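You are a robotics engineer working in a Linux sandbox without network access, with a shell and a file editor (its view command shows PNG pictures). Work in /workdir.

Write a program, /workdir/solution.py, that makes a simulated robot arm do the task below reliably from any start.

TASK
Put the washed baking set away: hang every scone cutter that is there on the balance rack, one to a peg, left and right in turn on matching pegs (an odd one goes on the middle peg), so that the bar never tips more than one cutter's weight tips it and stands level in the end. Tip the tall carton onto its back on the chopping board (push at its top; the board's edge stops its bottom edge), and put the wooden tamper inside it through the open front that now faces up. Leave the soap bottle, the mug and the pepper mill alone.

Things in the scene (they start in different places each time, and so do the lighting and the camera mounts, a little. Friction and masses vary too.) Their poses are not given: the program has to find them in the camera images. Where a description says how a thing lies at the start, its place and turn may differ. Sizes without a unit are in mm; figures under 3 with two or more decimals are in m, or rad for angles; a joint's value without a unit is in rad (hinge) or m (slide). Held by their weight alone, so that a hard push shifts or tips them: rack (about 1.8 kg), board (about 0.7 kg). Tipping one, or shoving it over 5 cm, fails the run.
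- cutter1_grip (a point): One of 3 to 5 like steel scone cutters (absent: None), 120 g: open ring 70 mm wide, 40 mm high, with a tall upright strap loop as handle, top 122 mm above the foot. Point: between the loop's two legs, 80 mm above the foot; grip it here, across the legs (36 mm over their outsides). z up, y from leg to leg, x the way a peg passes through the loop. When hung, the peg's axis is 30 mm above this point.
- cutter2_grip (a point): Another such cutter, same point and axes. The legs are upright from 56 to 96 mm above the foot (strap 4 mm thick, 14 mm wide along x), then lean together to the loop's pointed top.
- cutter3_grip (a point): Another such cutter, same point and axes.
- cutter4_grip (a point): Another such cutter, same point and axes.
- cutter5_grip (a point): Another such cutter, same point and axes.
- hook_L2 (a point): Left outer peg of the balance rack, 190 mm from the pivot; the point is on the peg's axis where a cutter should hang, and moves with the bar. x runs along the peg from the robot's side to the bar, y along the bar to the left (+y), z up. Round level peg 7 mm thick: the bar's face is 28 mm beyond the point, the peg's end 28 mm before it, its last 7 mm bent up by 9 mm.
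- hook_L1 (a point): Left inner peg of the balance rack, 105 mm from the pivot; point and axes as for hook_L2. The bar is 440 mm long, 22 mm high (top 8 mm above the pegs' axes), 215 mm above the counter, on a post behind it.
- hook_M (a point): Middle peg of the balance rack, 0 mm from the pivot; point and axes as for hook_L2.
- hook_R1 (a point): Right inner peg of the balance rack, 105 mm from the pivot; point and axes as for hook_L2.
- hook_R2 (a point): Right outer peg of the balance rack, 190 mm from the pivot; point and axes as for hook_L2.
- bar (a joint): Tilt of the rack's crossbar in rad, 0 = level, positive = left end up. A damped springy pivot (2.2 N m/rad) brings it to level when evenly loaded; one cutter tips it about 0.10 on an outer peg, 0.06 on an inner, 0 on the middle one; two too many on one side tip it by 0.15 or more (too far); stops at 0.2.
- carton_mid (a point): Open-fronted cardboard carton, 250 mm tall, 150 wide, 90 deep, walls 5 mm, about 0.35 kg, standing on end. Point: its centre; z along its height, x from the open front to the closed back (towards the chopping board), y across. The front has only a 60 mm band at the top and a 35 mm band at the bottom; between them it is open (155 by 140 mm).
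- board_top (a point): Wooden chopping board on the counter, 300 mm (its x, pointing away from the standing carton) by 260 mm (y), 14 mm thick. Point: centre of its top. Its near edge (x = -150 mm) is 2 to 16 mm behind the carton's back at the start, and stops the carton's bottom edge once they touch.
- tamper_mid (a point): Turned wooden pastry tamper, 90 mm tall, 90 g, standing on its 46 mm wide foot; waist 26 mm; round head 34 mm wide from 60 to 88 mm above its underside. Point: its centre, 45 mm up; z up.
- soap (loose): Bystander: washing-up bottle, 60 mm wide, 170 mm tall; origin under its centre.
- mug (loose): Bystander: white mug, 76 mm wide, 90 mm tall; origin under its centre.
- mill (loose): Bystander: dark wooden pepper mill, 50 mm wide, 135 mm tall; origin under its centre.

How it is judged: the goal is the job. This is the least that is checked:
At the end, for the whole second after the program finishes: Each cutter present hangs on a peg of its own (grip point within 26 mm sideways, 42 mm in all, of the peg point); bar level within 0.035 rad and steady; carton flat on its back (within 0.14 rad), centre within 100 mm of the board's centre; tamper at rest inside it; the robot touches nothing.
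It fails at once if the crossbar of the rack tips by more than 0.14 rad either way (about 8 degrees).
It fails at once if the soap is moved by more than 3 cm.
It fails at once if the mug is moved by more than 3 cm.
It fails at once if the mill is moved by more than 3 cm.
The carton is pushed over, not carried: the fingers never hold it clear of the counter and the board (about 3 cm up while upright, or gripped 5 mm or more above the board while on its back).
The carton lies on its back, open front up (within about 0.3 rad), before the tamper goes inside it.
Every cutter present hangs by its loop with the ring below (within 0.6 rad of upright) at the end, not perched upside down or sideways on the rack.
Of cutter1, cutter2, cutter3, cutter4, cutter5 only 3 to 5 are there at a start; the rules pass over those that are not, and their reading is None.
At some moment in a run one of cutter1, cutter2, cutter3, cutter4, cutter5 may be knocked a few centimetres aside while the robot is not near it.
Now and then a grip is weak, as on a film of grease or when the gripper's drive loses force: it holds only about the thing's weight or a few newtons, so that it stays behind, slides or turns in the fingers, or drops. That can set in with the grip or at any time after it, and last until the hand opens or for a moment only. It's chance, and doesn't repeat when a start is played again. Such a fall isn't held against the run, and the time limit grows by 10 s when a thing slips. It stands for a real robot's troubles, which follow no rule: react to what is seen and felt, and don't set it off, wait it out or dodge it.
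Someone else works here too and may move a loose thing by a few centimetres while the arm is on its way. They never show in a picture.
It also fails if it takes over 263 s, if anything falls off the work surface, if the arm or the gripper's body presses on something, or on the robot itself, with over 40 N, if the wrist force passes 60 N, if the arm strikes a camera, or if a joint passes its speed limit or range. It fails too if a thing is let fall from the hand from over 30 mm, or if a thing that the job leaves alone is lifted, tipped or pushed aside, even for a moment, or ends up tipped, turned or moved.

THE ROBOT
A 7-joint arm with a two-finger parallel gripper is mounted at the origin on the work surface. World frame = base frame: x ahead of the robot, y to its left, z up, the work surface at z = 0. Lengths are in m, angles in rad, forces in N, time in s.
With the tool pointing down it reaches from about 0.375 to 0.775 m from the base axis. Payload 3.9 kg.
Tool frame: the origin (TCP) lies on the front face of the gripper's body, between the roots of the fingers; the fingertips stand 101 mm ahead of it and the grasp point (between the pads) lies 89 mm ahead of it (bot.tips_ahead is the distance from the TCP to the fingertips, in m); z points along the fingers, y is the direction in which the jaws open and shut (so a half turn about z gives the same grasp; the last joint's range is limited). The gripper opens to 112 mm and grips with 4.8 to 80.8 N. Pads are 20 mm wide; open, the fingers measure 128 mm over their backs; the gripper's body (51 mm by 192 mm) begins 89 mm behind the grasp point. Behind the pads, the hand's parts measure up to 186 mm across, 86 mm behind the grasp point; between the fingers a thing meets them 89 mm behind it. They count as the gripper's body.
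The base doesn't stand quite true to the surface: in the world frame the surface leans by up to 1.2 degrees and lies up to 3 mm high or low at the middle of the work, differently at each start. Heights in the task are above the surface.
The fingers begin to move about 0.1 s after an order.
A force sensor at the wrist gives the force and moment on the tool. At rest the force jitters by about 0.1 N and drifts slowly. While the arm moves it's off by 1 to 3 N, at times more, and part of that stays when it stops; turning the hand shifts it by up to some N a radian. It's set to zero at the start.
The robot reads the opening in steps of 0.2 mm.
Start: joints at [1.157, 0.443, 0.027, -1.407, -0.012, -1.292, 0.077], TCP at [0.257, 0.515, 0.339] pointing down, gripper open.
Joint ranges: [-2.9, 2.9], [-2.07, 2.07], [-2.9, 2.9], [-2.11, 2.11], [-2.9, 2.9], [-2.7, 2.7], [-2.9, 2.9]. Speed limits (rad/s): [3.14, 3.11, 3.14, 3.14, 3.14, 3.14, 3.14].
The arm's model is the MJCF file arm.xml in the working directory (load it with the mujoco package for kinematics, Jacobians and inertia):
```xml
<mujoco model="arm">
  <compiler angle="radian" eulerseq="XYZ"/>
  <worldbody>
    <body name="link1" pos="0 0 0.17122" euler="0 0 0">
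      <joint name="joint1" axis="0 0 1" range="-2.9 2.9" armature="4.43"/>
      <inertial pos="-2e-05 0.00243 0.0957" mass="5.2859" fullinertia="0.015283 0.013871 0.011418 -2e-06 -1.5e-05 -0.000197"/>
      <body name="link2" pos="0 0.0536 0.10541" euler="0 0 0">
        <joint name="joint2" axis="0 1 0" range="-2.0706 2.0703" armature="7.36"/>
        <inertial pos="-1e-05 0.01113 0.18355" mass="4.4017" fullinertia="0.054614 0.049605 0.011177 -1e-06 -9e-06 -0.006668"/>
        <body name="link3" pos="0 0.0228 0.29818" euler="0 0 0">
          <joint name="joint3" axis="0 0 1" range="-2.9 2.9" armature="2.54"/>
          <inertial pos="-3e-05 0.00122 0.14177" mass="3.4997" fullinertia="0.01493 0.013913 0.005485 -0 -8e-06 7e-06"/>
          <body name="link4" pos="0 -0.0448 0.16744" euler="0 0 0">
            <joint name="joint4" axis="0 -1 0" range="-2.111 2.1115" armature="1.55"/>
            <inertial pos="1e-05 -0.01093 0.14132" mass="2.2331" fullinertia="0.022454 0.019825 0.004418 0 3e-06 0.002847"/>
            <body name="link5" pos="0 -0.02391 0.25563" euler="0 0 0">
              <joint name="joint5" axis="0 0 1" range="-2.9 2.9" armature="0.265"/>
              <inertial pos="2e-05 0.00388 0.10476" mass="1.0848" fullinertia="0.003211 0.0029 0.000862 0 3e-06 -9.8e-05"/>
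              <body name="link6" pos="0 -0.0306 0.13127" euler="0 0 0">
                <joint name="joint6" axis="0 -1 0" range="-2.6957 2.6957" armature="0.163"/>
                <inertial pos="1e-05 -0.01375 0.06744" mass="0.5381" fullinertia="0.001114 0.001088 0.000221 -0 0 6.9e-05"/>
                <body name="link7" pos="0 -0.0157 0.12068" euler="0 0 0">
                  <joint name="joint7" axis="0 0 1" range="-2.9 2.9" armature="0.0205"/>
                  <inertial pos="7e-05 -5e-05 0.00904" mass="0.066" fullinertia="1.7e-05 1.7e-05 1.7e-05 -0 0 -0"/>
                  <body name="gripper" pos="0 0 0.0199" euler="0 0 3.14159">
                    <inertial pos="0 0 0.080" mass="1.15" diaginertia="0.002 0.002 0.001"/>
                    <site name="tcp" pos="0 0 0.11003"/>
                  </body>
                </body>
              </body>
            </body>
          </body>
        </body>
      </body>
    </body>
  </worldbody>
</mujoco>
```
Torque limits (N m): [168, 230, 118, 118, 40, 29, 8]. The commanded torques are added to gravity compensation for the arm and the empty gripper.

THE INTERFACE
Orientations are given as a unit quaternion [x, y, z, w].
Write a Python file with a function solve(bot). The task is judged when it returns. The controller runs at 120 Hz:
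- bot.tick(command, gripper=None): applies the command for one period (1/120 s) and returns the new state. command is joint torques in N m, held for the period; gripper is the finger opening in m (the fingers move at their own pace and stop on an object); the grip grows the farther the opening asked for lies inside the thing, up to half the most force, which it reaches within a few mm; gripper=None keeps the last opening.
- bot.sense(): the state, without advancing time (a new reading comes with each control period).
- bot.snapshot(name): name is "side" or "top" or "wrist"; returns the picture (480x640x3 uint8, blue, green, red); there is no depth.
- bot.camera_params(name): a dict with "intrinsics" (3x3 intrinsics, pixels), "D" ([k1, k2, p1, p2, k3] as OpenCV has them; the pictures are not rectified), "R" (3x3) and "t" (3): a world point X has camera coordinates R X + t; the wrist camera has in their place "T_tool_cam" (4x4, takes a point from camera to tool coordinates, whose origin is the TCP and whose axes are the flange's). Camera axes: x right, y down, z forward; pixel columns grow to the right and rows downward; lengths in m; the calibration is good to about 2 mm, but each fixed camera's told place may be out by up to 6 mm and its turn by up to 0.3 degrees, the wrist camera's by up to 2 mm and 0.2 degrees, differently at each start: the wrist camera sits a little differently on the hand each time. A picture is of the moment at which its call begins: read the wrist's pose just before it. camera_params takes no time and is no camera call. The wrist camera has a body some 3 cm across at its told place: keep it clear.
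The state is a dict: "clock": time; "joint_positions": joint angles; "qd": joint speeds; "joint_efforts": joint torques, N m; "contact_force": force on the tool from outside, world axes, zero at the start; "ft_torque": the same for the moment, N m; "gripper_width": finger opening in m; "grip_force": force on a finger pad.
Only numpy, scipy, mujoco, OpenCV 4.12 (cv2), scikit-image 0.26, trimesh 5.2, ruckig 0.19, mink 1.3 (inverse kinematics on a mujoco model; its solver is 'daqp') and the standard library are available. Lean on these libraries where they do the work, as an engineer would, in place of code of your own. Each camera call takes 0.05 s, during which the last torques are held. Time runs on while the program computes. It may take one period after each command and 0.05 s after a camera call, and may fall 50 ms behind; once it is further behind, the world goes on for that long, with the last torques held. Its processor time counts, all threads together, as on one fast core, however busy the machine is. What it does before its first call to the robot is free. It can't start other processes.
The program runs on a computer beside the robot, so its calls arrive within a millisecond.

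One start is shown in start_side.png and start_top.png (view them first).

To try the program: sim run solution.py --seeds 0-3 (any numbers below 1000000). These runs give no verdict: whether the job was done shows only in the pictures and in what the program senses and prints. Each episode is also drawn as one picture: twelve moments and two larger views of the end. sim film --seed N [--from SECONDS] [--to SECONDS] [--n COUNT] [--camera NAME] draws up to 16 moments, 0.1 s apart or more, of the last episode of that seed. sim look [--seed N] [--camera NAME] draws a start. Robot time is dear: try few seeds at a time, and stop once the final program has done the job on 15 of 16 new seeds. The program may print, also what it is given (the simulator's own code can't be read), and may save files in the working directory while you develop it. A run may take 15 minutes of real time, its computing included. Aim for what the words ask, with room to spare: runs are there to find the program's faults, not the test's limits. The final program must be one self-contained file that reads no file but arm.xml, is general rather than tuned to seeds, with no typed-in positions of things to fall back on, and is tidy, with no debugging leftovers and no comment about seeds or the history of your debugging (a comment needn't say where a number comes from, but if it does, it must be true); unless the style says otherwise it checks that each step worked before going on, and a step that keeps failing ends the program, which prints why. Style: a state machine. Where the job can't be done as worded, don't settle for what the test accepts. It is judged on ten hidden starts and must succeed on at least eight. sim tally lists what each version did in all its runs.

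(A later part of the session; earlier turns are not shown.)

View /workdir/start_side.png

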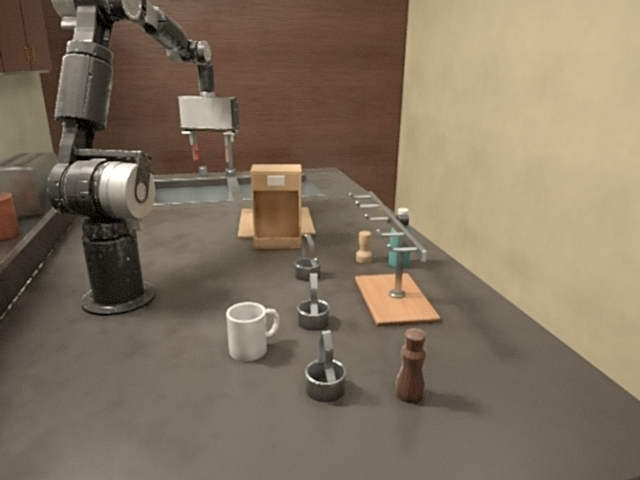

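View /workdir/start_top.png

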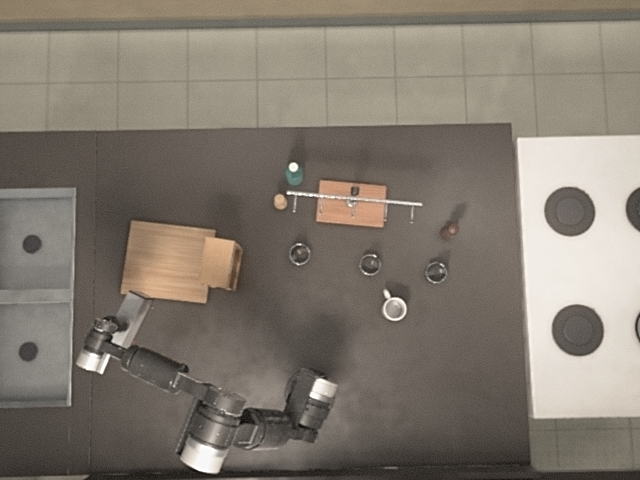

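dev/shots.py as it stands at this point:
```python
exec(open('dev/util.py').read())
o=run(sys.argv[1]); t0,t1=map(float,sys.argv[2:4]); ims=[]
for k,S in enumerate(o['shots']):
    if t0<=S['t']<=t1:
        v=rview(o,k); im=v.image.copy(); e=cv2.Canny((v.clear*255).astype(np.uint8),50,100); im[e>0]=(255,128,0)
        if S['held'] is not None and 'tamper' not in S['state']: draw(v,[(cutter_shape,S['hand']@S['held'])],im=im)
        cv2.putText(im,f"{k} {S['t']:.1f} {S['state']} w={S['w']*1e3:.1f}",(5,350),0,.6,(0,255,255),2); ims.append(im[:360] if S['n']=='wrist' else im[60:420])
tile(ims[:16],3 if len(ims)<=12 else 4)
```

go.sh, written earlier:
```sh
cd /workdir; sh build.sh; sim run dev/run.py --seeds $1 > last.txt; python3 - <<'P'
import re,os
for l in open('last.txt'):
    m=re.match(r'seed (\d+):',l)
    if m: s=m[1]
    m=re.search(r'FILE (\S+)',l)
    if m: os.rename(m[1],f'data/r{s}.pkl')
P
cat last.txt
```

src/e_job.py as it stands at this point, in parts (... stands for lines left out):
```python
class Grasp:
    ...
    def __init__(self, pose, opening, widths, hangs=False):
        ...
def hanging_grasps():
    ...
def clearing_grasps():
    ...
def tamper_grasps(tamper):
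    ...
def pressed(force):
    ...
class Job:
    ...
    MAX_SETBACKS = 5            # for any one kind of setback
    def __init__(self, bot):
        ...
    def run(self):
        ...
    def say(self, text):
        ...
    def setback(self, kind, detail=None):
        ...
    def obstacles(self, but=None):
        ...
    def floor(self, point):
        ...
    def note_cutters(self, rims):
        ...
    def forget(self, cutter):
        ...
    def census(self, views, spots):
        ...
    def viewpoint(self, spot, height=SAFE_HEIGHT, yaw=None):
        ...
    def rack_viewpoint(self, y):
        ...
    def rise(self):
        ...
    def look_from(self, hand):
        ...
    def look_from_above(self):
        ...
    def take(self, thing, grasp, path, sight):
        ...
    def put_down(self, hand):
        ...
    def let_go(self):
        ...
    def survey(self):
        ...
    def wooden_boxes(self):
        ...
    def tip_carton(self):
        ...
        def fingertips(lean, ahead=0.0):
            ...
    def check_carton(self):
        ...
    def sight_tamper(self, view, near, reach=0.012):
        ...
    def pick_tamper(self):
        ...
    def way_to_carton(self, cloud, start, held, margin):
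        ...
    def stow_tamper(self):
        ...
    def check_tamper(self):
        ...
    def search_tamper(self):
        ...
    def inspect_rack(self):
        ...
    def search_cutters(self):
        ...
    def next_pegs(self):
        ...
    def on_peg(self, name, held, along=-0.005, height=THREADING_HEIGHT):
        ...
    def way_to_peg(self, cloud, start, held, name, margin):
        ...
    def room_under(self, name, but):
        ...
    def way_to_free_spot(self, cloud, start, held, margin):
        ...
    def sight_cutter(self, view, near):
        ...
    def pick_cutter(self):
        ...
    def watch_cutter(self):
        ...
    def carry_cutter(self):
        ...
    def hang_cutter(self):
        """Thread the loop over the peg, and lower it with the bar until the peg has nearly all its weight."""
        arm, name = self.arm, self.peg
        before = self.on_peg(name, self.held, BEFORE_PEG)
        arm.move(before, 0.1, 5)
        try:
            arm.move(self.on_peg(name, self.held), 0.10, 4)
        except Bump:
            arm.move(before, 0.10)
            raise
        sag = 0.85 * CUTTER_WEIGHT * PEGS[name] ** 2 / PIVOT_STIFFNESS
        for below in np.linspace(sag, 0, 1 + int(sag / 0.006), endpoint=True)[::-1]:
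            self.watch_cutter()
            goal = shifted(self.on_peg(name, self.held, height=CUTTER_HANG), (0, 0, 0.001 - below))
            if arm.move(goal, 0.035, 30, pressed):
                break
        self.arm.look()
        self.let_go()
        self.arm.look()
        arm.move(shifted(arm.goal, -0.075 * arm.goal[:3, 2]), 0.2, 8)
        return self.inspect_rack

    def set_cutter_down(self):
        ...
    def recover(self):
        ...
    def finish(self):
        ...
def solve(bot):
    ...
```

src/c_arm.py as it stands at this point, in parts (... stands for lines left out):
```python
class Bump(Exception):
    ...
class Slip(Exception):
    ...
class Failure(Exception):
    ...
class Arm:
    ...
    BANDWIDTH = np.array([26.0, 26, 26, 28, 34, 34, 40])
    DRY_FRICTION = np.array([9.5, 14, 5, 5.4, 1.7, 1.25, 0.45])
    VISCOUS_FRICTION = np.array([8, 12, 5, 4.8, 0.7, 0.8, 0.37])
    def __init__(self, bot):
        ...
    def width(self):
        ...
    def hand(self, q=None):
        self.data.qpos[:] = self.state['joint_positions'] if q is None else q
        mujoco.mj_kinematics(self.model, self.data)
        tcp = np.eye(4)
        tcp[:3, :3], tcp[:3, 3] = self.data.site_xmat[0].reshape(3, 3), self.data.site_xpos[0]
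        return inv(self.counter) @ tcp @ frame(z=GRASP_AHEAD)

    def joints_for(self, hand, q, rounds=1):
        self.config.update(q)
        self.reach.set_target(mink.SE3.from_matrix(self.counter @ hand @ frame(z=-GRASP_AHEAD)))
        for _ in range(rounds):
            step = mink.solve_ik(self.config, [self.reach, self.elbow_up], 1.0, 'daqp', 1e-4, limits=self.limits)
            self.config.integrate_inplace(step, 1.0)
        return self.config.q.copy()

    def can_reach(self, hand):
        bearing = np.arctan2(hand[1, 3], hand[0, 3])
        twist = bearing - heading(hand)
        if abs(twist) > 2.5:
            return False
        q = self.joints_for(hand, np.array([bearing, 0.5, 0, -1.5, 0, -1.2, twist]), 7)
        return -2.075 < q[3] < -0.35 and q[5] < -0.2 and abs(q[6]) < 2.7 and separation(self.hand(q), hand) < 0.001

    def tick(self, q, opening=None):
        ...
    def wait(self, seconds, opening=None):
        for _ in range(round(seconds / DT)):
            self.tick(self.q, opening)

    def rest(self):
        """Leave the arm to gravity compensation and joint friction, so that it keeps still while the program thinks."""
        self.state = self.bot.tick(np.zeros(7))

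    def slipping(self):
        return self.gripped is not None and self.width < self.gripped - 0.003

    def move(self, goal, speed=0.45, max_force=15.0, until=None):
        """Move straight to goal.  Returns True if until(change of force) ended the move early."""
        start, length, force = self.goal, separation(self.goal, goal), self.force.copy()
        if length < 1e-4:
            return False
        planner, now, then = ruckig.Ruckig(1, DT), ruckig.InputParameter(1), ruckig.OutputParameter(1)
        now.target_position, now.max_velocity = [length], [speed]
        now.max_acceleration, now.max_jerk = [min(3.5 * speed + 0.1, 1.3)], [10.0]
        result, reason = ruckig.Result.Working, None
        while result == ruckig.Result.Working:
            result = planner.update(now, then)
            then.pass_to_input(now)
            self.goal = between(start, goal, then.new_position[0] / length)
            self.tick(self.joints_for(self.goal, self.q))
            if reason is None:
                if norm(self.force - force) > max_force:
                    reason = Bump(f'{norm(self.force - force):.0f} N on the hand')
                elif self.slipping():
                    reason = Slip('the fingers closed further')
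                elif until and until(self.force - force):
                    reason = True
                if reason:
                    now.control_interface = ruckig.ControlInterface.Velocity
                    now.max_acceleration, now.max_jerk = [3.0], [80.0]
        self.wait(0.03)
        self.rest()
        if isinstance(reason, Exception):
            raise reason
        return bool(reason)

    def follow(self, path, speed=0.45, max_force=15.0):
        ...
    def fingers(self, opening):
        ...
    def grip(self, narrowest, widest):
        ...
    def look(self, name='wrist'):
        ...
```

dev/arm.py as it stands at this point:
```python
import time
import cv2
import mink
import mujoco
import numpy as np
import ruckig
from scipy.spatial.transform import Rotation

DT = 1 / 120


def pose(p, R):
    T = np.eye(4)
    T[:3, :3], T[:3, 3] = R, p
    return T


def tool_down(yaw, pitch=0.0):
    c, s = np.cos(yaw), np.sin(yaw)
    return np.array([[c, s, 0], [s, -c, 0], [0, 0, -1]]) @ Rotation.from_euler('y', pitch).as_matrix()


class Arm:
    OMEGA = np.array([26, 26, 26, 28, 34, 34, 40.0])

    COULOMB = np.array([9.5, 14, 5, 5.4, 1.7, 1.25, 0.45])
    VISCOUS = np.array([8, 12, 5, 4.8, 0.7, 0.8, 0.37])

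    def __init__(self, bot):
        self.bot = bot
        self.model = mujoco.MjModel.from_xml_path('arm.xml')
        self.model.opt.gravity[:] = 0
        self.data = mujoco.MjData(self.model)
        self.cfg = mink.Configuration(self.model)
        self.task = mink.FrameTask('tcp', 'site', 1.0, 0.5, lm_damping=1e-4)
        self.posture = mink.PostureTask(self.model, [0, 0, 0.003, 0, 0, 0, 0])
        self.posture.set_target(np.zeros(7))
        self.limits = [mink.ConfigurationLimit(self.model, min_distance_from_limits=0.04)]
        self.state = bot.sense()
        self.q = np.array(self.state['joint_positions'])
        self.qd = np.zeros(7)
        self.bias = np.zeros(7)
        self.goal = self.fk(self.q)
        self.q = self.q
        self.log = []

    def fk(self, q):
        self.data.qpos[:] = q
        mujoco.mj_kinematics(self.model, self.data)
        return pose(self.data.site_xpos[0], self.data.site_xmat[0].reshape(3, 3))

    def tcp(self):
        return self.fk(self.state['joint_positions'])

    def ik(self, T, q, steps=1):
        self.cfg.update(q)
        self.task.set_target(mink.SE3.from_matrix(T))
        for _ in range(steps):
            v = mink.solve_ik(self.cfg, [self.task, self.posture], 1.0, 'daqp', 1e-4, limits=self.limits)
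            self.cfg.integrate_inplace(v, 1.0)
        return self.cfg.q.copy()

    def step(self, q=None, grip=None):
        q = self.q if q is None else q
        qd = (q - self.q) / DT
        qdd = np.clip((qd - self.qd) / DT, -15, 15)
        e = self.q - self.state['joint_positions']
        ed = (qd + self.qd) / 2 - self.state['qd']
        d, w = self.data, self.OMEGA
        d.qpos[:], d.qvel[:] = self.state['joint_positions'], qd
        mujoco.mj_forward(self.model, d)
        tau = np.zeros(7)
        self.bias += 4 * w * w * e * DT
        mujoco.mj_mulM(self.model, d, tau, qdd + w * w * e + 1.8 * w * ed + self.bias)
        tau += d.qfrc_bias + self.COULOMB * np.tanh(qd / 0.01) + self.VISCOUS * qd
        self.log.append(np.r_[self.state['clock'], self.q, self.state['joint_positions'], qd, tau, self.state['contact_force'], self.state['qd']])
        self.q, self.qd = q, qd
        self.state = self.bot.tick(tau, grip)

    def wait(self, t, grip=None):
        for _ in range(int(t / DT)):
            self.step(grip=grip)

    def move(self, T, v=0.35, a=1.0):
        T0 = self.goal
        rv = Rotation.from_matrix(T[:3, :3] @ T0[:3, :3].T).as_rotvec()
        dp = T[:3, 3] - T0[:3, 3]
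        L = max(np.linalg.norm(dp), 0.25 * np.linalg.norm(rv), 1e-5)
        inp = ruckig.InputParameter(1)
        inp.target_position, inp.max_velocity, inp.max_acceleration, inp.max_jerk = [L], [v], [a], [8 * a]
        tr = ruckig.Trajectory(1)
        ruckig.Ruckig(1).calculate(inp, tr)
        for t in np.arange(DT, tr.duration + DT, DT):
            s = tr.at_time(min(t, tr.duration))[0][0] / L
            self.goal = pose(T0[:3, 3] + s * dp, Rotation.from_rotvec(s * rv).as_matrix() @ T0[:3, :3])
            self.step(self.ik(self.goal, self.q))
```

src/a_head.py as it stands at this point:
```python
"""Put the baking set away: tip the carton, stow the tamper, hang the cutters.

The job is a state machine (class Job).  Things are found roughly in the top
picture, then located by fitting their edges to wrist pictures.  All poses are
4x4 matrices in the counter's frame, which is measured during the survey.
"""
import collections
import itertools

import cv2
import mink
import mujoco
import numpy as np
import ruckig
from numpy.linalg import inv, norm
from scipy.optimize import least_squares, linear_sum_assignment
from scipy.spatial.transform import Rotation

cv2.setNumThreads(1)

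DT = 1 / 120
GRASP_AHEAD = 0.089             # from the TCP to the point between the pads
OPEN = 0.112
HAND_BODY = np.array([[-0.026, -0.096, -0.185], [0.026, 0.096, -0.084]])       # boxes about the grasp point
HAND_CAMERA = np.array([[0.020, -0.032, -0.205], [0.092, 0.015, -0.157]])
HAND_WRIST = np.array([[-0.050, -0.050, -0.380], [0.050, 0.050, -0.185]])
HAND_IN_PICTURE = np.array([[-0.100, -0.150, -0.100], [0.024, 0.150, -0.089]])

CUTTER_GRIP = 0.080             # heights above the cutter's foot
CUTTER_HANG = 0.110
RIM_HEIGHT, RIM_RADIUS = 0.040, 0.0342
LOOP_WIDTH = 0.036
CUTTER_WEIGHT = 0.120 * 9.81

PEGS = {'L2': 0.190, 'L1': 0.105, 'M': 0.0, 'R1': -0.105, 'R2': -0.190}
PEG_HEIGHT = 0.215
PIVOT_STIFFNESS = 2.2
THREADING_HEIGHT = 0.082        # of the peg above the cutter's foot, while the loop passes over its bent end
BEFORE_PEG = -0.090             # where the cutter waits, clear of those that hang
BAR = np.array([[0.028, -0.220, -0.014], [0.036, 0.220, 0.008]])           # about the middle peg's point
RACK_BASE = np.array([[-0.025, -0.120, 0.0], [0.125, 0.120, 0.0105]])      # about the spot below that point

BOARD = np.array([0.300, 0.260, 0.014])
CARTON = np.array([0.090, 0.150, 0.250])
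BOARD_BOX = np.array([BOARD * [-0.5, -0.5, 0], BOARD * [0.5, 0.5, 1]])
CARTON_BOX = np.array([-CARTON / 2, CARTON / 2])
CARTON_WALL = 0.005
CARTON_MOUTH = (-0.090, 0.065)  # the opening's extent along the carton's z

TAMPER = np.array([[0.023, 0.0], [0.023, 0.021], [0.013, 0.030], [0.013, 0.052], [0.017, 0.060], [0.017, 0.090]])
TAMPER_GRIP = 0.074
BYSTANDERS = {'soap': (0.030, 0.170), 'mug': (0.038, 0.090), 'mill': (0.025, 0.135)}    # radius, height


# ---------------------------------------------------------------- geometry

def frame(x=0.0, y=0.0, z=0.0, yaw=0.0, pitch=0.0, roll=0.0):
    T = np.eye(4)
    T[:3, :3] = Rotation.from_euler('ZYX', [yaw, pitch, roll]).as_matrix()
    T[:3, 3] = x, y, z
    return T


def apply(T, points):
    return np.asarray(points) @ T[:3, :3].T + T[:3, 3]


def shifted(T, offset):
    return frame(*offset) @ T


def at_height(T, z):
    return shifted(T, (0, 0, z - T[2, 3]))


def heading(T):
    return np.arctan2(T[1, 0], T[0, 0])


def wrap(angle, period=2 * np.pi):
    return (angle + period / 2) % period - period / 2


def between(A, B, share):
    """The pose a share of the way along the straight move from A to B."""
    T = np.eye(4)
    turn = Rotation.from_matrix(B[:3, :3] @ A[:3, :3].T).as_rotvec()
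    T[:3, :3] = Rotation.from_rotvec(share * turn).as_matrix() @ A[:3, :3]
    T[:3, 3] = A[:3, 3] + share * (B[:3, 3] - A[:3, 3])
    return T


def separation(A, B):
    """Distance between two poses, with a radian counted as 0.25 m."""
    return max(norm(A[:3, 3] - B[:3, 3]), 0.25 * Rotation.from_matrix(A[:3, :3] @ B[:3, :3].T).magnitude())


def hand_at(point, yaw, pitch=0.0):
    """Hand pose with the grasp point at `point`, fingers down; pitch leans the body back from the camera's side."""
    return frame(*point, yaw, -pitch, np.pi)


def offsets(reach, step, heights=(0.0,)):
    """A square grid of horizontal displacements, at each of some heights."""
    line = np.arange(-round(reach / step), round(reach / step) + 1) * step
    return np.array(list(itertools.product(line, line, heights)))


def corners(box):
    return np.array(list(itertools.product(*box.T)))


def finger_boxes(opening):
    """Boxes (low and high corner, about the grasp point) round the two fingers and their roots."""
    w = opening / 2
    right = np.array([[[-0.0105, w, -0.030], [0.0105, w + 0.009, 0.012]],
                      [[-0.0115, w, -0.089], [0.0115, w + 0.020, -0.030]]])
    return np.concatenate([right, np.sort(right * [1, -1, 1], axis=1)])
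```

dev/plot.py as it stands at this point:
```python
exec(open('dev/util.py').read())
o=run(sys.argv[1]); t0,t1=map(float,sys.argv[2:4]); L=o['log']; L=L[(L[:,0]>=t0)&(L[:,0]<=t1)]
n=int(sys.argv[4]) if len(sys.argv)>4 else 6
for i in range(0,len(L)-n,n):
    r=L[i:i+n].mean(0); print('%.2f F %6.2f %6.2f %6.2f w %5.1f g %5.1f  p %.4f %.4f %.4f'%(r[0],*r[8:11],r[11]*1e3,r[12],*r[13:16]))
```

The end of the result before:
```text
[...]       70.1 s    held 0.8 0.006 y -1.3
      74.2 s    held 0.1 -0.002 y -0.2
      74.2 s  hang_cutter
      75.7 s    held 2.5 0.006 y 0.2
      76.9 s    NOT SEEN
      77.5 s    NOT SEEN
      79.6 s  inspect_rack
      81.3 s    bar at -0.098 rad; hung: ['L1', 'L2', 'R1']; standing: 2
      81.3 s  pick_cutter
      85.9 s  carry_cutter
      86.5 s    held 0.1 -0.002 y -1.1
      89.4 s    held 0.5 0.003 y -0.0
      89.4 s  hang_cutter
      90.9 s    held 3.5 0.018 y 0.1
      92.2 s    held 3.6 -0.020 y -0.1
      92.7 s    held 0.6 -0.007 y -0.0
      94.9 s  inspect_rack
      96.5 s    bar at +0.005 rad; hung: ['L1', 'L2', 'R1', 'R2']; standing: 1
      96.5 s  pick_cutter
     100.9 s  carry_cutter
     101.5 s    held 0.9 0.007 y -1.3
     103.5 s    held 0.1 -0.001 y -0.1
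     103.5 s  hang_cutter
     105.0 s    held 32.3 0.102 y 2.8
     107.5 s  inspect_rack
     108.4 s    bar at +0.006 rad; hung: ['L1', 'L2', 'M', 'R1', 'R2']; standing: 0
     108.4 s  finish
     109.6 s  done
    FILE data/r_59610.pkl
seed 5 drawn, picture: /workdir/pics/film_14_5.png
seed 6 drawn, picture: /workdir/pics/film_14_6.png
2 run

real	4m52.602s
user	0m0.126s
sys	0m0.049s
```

```bash
cd /workdir; python3 dev/shots.py 6 74 108; python3 dev/plot.py 6 21.0 21.8 3;python3 dev/plot.py 6 104.8 106.8 8
```

View /workdir/m.png

View /workdir/pics/film_14_6.png

```text
21.01 F   1.41  -1.70  -0.30 w  33.1 g  40.4  p 0.6055 0.2427 0.0733
21.03 F   1.45  -1.69  -0.41 w  33.1 g  40.4  p 0.6055 0.2427 0.0733
21.06 F   1.58  -1.63  -0.33 w  33.1 g  40.4  p 0.6055 0.2427 0.0733
21.08 F   1.58  -1.59  -0.34 w  33.1 g  40.4  p 0.6055 0.2427 0.0733
21.11 F   1.60  -1.67  -0.37 w  33.1 g  37.0  p 0.6055 0.2427 0.0735
21.13 F   1.73  -1.49  -1.74 w  33.4 g  18.5  p 0.6055 0.2427 0.0740
21.16 F   1.17  -1.79  -2.62 w  33.5 g  12.4  p 0.6055 0.2427 0.0750
21.18 F   1.24  -1.76  -2.93 w  33.7 g  10.8  p 0.6055 0.2427 0.0765
21.21 F   1.54  -1.36  -2.84 w  33.6 g  10.3  p 0.6055 0.2427 0.0787
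21.23 F   1.61  -0.36  -2.85 w  33.4 g  10.2  p 0.6055 0.2427 0.0815
21.26 F   1.51  -0.18  -3.04 w  33.4 g  10.1  p 0.6055 0.2427 0.0849
21.28 F   1.55  -0.20  -3.41 w  33.4 g  10.1  p 0.6055 0.2427 0.0889
21.31 F   1.83  -0.53  -2.83 w  33.2 g  10.1  p 0.6055 0.2427 0.0935
21.33 F   1.73  -0.59  -1.77 w  32.4 g   6.8  p 0.6055 0.2427 0.0987
21.36 F   1.95  -0.51  -0.67 w  29.0 g   0.0  p 0.6055 0.2427 0.1043
21.38 F   3.07  -0.68   2.49 w  26.5 g   0.0  p 0.6055 0.2427 0.1099
21.41 F   2.31  -1.43   4.20 w  25.1 g   0.0  p 0.6055 0.2427 0.1142
21.43 F   1.92  -0.83   3.58 w  24.2 g   0.0  p 0.6055 0.2427 0.1167
21.46 F   2.10  -1.22   2.38 w  23.7 g   0.0  p 0.6055 0.2427 0.1175
21.48 F   1.19  -1.54  -1.24 w  23.4 g   0.0  p 0.6055 0.2427 0.1176
21.51 F   2.22  -1.09   0.65 w  23.3 g   0.0  p 0.6055 0.2427 0.1176
21.53 F   1.39  -1.51  -0.19 w  23.2 g   0.0  p 0.6055 0.2427 0.1176
21.56 F   1.58  -1.65   0.06 w  23.1 g   0.0  p 0.6055 0.2427 0.1176
21.58 F   1.61  -1.55   0.19 w  23.1 g   0.0  p 0.6055 0.2427 0.1176
21.61 F   1.58  -1.70  -0.15 w  23.1 g   0.0  p 0.6055 0.2427 0.1176
21.63 F   1.73  -1.41   0.30 w  23.1 g   0.0  p 0.6055 0.2427 0.1176
21.66 F   1.43  -1.45  -0.23 w  23.1 g   0.0  p 0.6055 0.2427 0.1176
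21.68 F   1.79  -1.35   0.20 w  23.1 g   0.0  p 0.6055 0.2427 0.1176
21.71 F   1.57  -1.35  -0.02 w  23.1 g   0.0  p 0.6055 0.2427 0.1176
21.73 F   1.61  -1.43   0.20 w  23.1 g   0.0  p 0.6055 0.2427 0.1176
21.76 F   1.58  -1.46   0.22 w  23.1 g   0.0  p 0.6055 0.2427 0.1176
21.78 F   1.68  -1.43   0.10 w  23.1 g   0.0  p 0.6055 0.2427 0.1176
104.83 F   1.77  -2.33  -1.16 w  35.8 g  40.4  p 0.5847 -0.1617 0.2120
104.90 F   1.73  -2.32  -1.34 w  35.8 g  40.4  p 0.5847 -0.1617 0.2120
104.99 F   1.80  -2.00  -1.25 w  35.8 g  40.4  p 0.5847 -0.1617 0.2120
105.08 F   2.25  -2.34  -1.19 w  35.8 g  40.4  p 0.5847 -0.1617 0.2121
105.15 F   2.07  -2.63  -0.95 w  35.8 g  40.4  p 0.5848 -0.1619 0.2125
105.21 F   2.46  -1.95  -1.04 w  35.8 g  40.4  p 0.5848 -0.1621 0.2129
105.28 F   2.27  -2.21  -1.41 w  35.8 g  40.4  p 0.5848 -0.1624 0.2134
105.35 F   1.82  -2.32  -1.70 w  35.8 g  40.4  p 0.5848 -0.1626 0.2139
105.41 F   1.87  -2.56  -1.64 w  35.8 g  40.4  p 0.5848 -0.1629 0.2144
105.48 F   1.89  -2.63  -1.41 w  35.8 g  40.4  p 0.5849 -0.1631 0.2149
105.55 F   1.77  -2.51  -1.14 w  35.8 g  40.4  p 0.5849 -0.1634 0.2154
105.61 F   1.92  -2.37  -0.81 w  35.8 g  40.4  p 0.5849 -0.1636 0.2159
105.68 F   1.96  -2.18  -0.94 w  35.8 g  40.4  p 0.5849 -0.1639 0.2164
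105.75 F   1.73  -1.85  -0.81 w  35.8 g  40.4  p 0.5849 -0.1642 0.2169
105.81 F   1.65  -1.97  -0.95 w  35.8 g  40.4  p 0.5849 -0.1643 0.2173
105.88 F   1.85  -2.22  -0.94 w  35.8 g  40.4  p 0.5850 -0.1644 0.2175
105.95 F   1.77  -2.01  -1.20 w  35.8 g  40.4  p 0.5850 -0.1644 0.2175
106.01 F   1.86  -2.15  -1.06 w  35.8 g  40.4  p 0.5850 -0.1644 0.2175
106.13 F   1.92  -2.12  -1.12 w  35.8 g  40.4  p 0.5850 -0.1644 0.2175
106.20 F   1.98  -2.20  -0.58 w  36.2 g  21.8  p 0.5850 -0.1644 0.2175
106.26 F   1.97  -2.23   0.25 w  40.5 g   0.0  p 0.5850 -0.1644 0.2175
106.33 F   1.96  -2.14   0.20 w  47.8 g   0.0  p 0.5850 -0.1644 0.2175
106.40 F   1.98  -2.11   0.20 w  55.3 g   0.0  p 0.5850 -0.1644 0.2175
106.46 F   1.91  -2.17   0.22 w  58.7 g   0.0  p 0.5850 -0.1644 0.2175
106.53 F   1.95  -2.16   0.26 w  59.5 g   0.0  p 0.5850 -0.1644 0.2175
106.60 F   1.96  -2.18   0.17 w  59.7 g   0.0  p 0.5850 -0.1644 0.2175
106.66 F   1.92  -2.18   0.16 w  59.8 g   0.0  p 0.5850 -0.1644 0.2175
```

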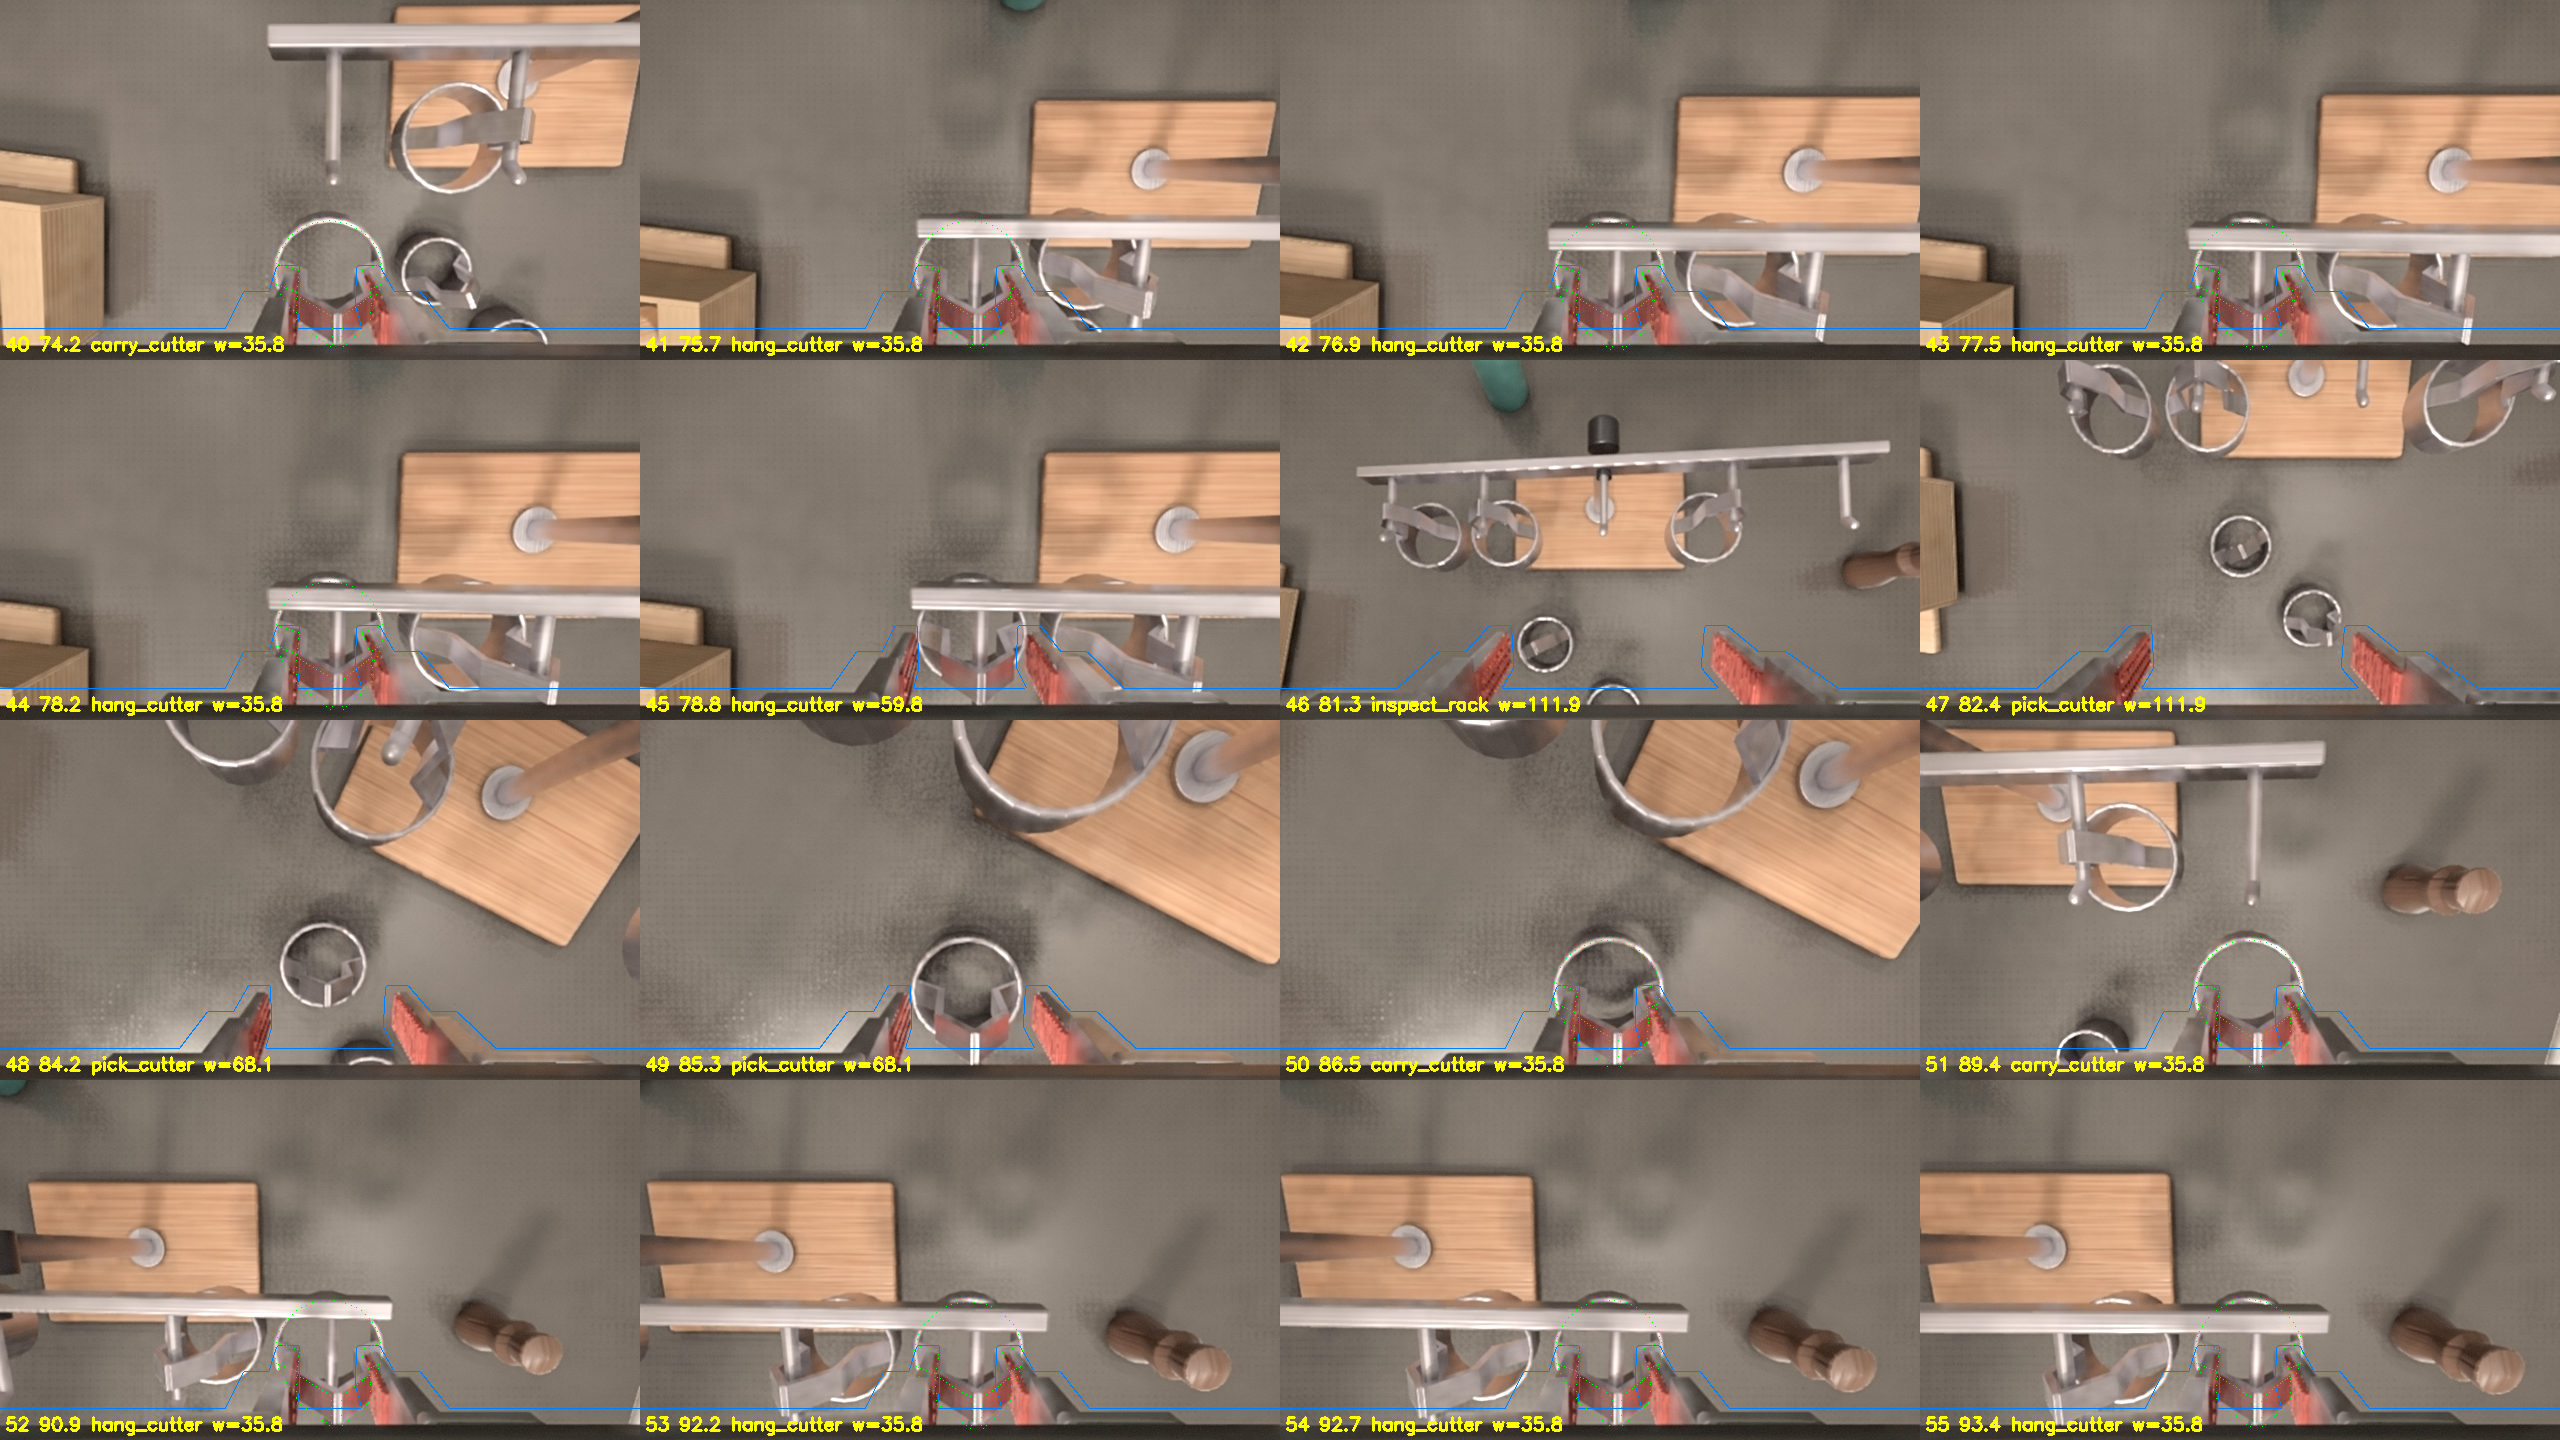

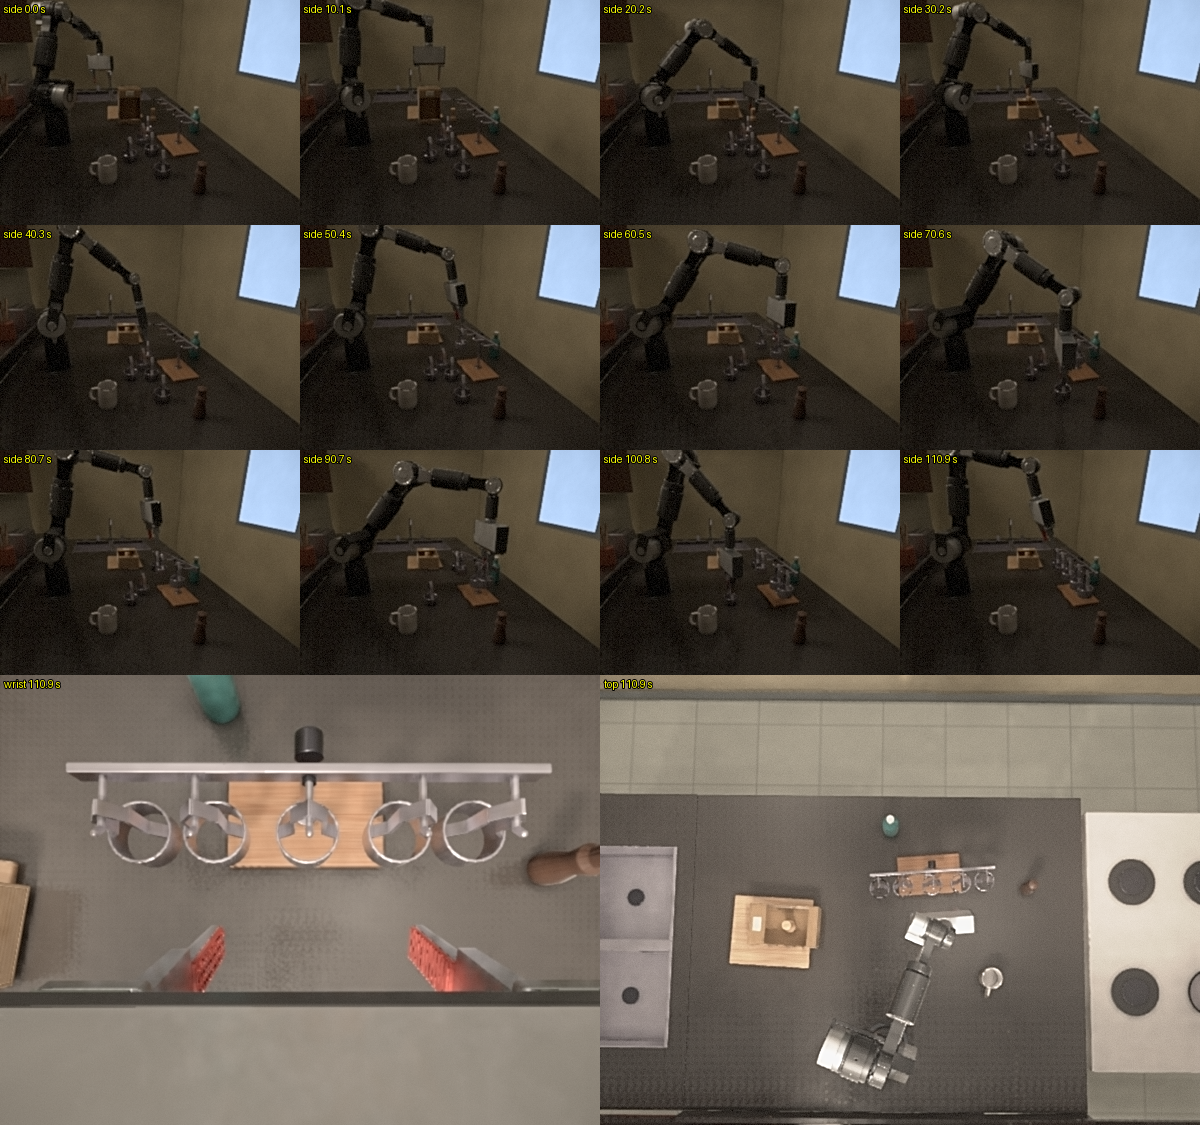

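```bash
cd /workdir; python3 - <<'E'
s=open('src/e_job.py').read()
a=s.index("        sag = 0.85"); b=s.index("        arm.move(shifted(arm.goal, -0.075")
s=s[:a]+'''        carried, touching = arm.weigh(), self.on_peg(name, self.held, height=CUTTER_HANG)
        sag = CUTTER_WEIGHT * PEGS[name] ** 2 / PIVOT_STIFFNESS
        for below in (0.5 * sag, 0.9 * sag) if sag > 0.01 else (0.9 * sag,):
            arm.move(shifted(touching, (0, 0, 0.0005 - below)), 0.035, 30, lambda _: arm.force[2] - carried > 1.2 * CUTTER_WEIGHT)
            load = arm.weigh() - carried
            self.say(f'  load {load:.2f} at {1000*(touching[2,3]-arm.goal[2,3]):.1f}')
            if load > 0.8 * CUTTER_WEIGHT:
                break
        self.arm.look()
        self.let_go()
        self.say(f'  released {arm.weigh()-carried:.2f}')
        self.arm.look()
'''+s[b:]
s=s.replace("arm.move(self.on_peg(name, self.held), 0.10, 4)","arm.move(self.on_peg(name, self.held), 0.13, 4)")
s=s.replace("        arm.move(before, 0.1, 5)\n","        if separation(before, arm.goal) > 0.004:\n            arm.move(before, 0.1, 5)\n")
open('src/e_job.py','w').write(s)
s=open('src/c_arm.py').read()
s=s.replace("    def slipping",'''    def weigh(self):
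        """The upward force on the hand, averaged at rest."""
        self.wait(0.08)
        readings = []
        for _ in range(12):
            self.rest()
            readings.append(self.state['contact_force'][2])
        return np.mean(readings)

    def slipping''')
s=s.replace("""        self.bot = bot
""","""        self.speed_limit = mink.VelocityLimit(self.model, {f'joint{i}': 2.3 * DT for i in range(1, 8)})      # rad per round
        self.bot = bot
""")
s=s.replace("def joints_for(self, hand, q, rounds=1):","def joints_for(self, hand, q, rounds, limits):").replace("1e-4, limits=self.limits)","1e-4, limits=limits)")
s=s.replace("twist]), 7)","twist]), 8, self.limits)").replace("self.joints_for(self.goal, self.q)","self.joints_for(self.goal, self.q, 1, self.limits + [self.speed_limit])")
open('src/c_arm.py','w').write(s)
s=open('src/a_head.py').read()
s=s.replace("BEFORE_PEG = -0.090","BEFORE_PEG = -0.086");open('src/a_head.py','w').write(s)
E
cat > dev/grips.py <<'E'
exec(open('dev/util.py').read())
for s in sys.argv[1:]:
    o=run(s);L=o['log']; on=(L[:,16]<0.031); e=np.flatnonzero(np.diff(np.r_[0,on,0].astype(int)))
    n=0
    for a,b in e.reshape(-1,2):
        M=L[a:b]; k=np.flatnonzero(M[:,12]>38)
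        if not len(k): print(s,'%.1f never firm, max %.1f'%(M[0,0],M[:,12].max())); continue
        M=M[k[0]:]; w=np.flatnonzero(M[:,12]<32); n+=1
        if len(w): print(s,'grip at %.1f weak at +%.2f for %.2f s, z %.3f, force med %.1f, w %.1f->%.1f, lost at +%s'%(M[0,0],M[w[0],0]-M[0,0],M[w[-1],0]-M[w[0],0],M[w[0],15],np.median(M[w[:20],12]),M[0,11]*1e3,M[-1,11]*1e3,[round(x-M[0,0],2) for x in M[M[:,11]<M[0,11]-.003,0][:1]]))
    print(s,n,'grips')
E
sh go.sh 115,121,104,135 || true
```

```text
seed 115: stopped at 156.29 s: the program stopped with an error, or used up its computing time (156.29 s, 8.68 s of it while the program computed)
  peaks (forces smoothed over 0.04 s; joint_speed as a share of its limit): {'wrist_N': 11.95, 'joint_speed': 0.74}; upsets: ['cutter1 knocked at 32.0 s']
  printed:
    Traceback (most recent call last):
      File "/workdir/dev/run.py", line 1459, in solve
        pickle.dump(dict(shots=r.shots,log=np.array(r.log),cams=j.arm.cameras,said=r.said),open(fn,'wb'))
        ~~~~~~~~~~~^^^^^^^^^^^^^^^^^^^^^^^^^^^^^^^^^^^^^^^^^^^^^^^^^^^^^^^^^^^^^^^^^^^^^^^^^^^^^^^^^^^^^^
    OSError: [Errno 27] File too large
       0.0 s  survey
       6.5 s    5 cutters
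       6.5 s  tip_carton
      13.1 s  check_carton
      14.5 s  pick_tamper
      19.5 s  stow_tamper
      25.7 s  check_tamper
      27.5 s  inspect_rack
      29.6 s    bar at +0.003 rad; hung: []; standing: 5
      29.6 s  pick_cutter
      36.5 s  set_cutter_down
      44.0 s  pick_cutter
      49.5 s  carry_cutter
      50.1 s    held 0.6 -0.006 y -1.0
      53.2 s    held 0.8 -0.004 y 0.4
      53.2 s  hang_cutter
      55.6 s    load 0.59 at 0.8
      56.4 s    released 1.56
      57.3 s  inspect_rack
      58.8 s    bar at -0.055 rad; hung: ['L1']; standing: 4
      58.8 s  pick_cutter
      63.4 s  carry_cutter
      64.0 s    held 1.4 -0.003 y -0.8
      66.4 s    held 2.0 0.005 y 0.2
      66.4 s  hang_cutter
      69.0 s    load 1.07 at 4.8
      69.9 s    released 1.11
      70.8 s  inspect_rack
      72.3 s    bar at -0.000 rad; hung: ['L1', 'R1']; standing: 3
      72.3 s  pick_cutter
      77.6 s  carry_cutter
      78.2 s    held 0.9 0.002 y -0.8
      80.5 s    held 1.1 0.000 y 0.1
      80.5 s  hang_cutter
      83.2 s    load 0.64 at 9.2
      83.5 s    load 0.67 at 9.9
      84.4 s    released 1.47
      85.2 s  inspect_rack
      86.9 s    bar at -0.102 rad; hung: ['L1', 'L2', 'R1']; standing: 2
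      86.9 s  pick_cutter
      92.1 s  set_cutter_down
      95.8 s  pick_cutter
     101.5 s  carry_cutter
     102.1 s    held 0.8 0.005 y -0.6
     104.3 s    held 1.8 0.003 y 0.0
     104.3 s  hang_cutter
     107.0 s    load 0.87 at 9.2
     107.3 s    load 0.89 at 9.7
     108.1 s    released 1.22
     109.0 s  inspect_rack
     110.6 s    bar at -0.009 rad; hung: ['L1', 'L2', 'R1', 'R2']; standing: 1
     110.6 s  pick_cutter
     115.3 s  carry_cutter
     115.9 s    held 3.0 -0.003 y -0.3
     117.9 s    held 3.1 0.005 y -0.2
     117.9 s  hang_cutter
     120.2 s    load 4.07 at -1.4
     121.0 s    released 1.19
     121.9 s  inspect_rack
     123.3 s    bar at -0.011 rad; hung: ['L1', 'L2', 'R1', 'R2']; standing: 0
     123.3 s  search_cutters
     123.3 s    searching for cutters
     130.3 s  inspect_rack
     131.6 s    bar at -0.013 rad; hung: ['L1', 'L2', 'R1', 'R2']; standing: 0
     131.6 s  search_cutters
     131.6 s    searching for cutters
     138.4 s  inspect_rack
     139.7 s    bar at -0.014 rad; hung: ['L1', 'L2', 'R1', 'R2']; standing: 0
     139.7 s  search_cutters
     139.7 s    searching for cutters
     146.6 s  inspect_rack
     148.0 s    bar at -0.015 rad; hung: ['L1', 'L2', 'R1', 'R2']; standing: 0
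     148.0 s  search_cutters
     148.0 s    searching for cutters
     154.9 s  inspect_rack
     156.2 s    bar at -0.014 rad; hung: ['L1', 'L2', 'R1', 'R2']; standing: 0
     156.2 s  search_cutters
     156.2 s    searching for cutters
     156.2 s  giving up: searching for cutters, 5 times
    FILE data/r_27453.pkl
seed 121: ran (239.18 s, 197.79 s of it while the program computed)
  peaks (forces smoothed over 0.04 s; joint_speed as a share of its limit): {'wrist_N': 9.23, 'joint_speed': 0.74}; upsets: ['cutter4 knocked at 54.8 s', 'rack was moved 15 mm at 61.1 s']
  printed:
       0.0 s  survey
       6.5 s    3 cutters
       6.5 s  tip_carton
      13.1 s  check_carton
      14.4 s  pick_tamper
      19.6 s  stow_tamper
      25.3 s  check_tamper
      26.9 s  inspect_rack
      28.9 s    bar at -0.000 rad; hung: []; standing: 3
      28.9 s  pick_cutter
      55.9 s    the thing to be gripped had moved
      56.8 s  pick_cutter
      63.6 s    the fingers missed (32.3 mm apart)
      66.3 s  pick_cutter
      67.4 s  giving up: no clear way to grip a cutter
    FILE data/r_45423.pkl
seed 104: ran (83.55 s, 5.22 s of it while the program computed)
  peaks (forces smoothed over 0.04 s; joint_speed as a share of its limit): {'wrist_N': 13.2, 'joint_speed': 0.63}; upsets: ['cutter1 knocked at 27.2 s']
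  printed:
       0.0 s  survey
       8.5 s    4 cutters
       8.5 s  tip_carton
      14.9 s  check_carton
      16.2 s  pick_tamper
      21.9 s  stow_tamper
      30.5 s  check_tamper
      32.2 s  inspect_rack
      33.7 s    bar at +0.003 rad; hung: []; standing: 4
      33.7 s  pick_cutter
      38.4 s  carry_cutter
      38.9 s    held 0.5 0.012 y -0.4
      40.8 s    held 0.6 -0.005 y -0.1
      40.8 s  hang_cutter
      43.3 s    load 1.07 at 4.8
      44.2 s    released 1.24
      45.1 s  inspect_rack
      46.6 s    bar at -0.052 rad; hung: []; standing: 3
      46.6 s  search_cutters
      46.6 s    searching for cutters
      54.1 s  inspect_rack
      55.4 s    bar at -0.052 rad; hung: []; standing: 3
      55.4 s  search_cutters
      55.4 s    searching for cutters
      63.2 s  inspect_rack
      64.5 s    bar at -0.052 rad; hung: []; standing: 3
      64.5 s  search_cutters
      64.5 s    searching for cutters
      72.0 s  inspect_rack
      73.3 s    bar at -0.052 rad; hung: []; standing: 3
      73.3 s  search_cutters
      73.3 s    searching for cutters
      80.7 s  inspect_rack
      82.0 s    bar at -0.052 rad; hung: []; standing: 3
      82.0 s  search_cutters
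      82.0 s    searching for cutters
      82.0 s  giving up: searching for cutters, 5 times
    FILE data/r_48801.pkl
seed 135: ran (131.45 s, 13.0 s of it while the program computed)
  peaks (forces smoothed over 0.04 s; joint_speed as a share of its limit): {'wrist_N': 9.18, 'joint_speed': 0.73}; upsets: ['cutter3 knocked at 39.2 s']
  printed:
       0.0 s  survey
       8.1 s    4 cutters
       8.1 s  tip_carton
      14.4 s  check_carton
      15.8 s  pick_tamper
      20.9 s  stow_tamper
      26.5 s  check_tamper
      28.0 s  inspect_rack
      29.8 s    bar at -0.003 rad; hung: []; standing: 4
      29.8 s  pick_cutter
      43.4 s  set_cutter_down
      51.3 s  pick_cutter
      53.5 s    a cutter is not where it was
      53.5 s  search_cutters
      53.5 s    searching for cutters
      61.9 s  inspect_rack
      63.1 s    bar at -0.003 rad; hung: []; standing: 4
      63.1 s  pick_cutter
      67.8 s  carry_cutter
      68.4 s    held 1.5 -0.001 y 0.3
      70.6 s    held 0.0 0.001 y -0.0
      70.6 s  hang_cutter
      73.0 s    load 0.72 at 2.5
      73.9 s    released 1.23
      74.8 s  inspect_rack
      76.3 s    bar at -0.058 rad; hung: ['L1']; standing: 3
      76.3 s  pick_cutter
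      81.2 s  carry_cutter
      81.8 s    held 2.4 -0.011 y 0.2
      84.1 s    held 1.1 -0.000 y -0.2
      84.1 s  hang_cutter
      86.6 s    load 1.06 at 4.8
      87.5 s    released 1.31
      88.4 s  inspect_rack
      89.9 s    bar at -0.001 rad; hung: ['L1']; standing: 2
      89.9 s  search_cutters
      89.9 s    searching for cutters
      97.7 s  inspect_rack
      99.0 s    bar at -0.000 rad; hung: ['L1', 'R1']; standing: 2
      99.0 s  pick_cutter
     104.0 s  carry_cutter
     104.5 s    held 2.3 -0.006 y -0.2
     108.2 s    held 2.1 -0.003 y -0.0
     108.2 s  hang_cutter
     110.9 s    load 0.92 at 9.2
     111.2 s    load 0.99 at 9.6
     112.0 s    released 1.44
     112.9 s  inspect_rack
     114.6 s    bar at -0.101 rad; hung: ['L1', 'L2', 'R1']; standing: 1
     114.6 s  pick_cutter
     119.4 s  carry_cutter
     120.0 s    held 1.2 -0.003 y -0.1
     122.6 s    held 0.5 -0.011 y 0.1
     122.6 s  hang_cutter
     125.3 s    load 0.87 at 9.2
     125.6 s    load 0.85 at 9.7
     126.5 s    released 1.44
     127.4 s  inspect_rack
     128.9 s    bar at +0.005 rad; hung: ['L1', 'L2', 'R1', 'R2']; standing: 0
     128.9 s  finish
     130.2 s  done
    FILE data/r_42688.pkl
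seed 104 drawn, picture: /workdir/pics/film_18_104.png
seed 115 drawn, picture: /workdir/pics/film_18_115.png
seed 121 drawn, picture: /workdir/pics/film_18_121.png
seed 135 drawn, picture: /workdir/pics/film_18_135.png
4 run
```

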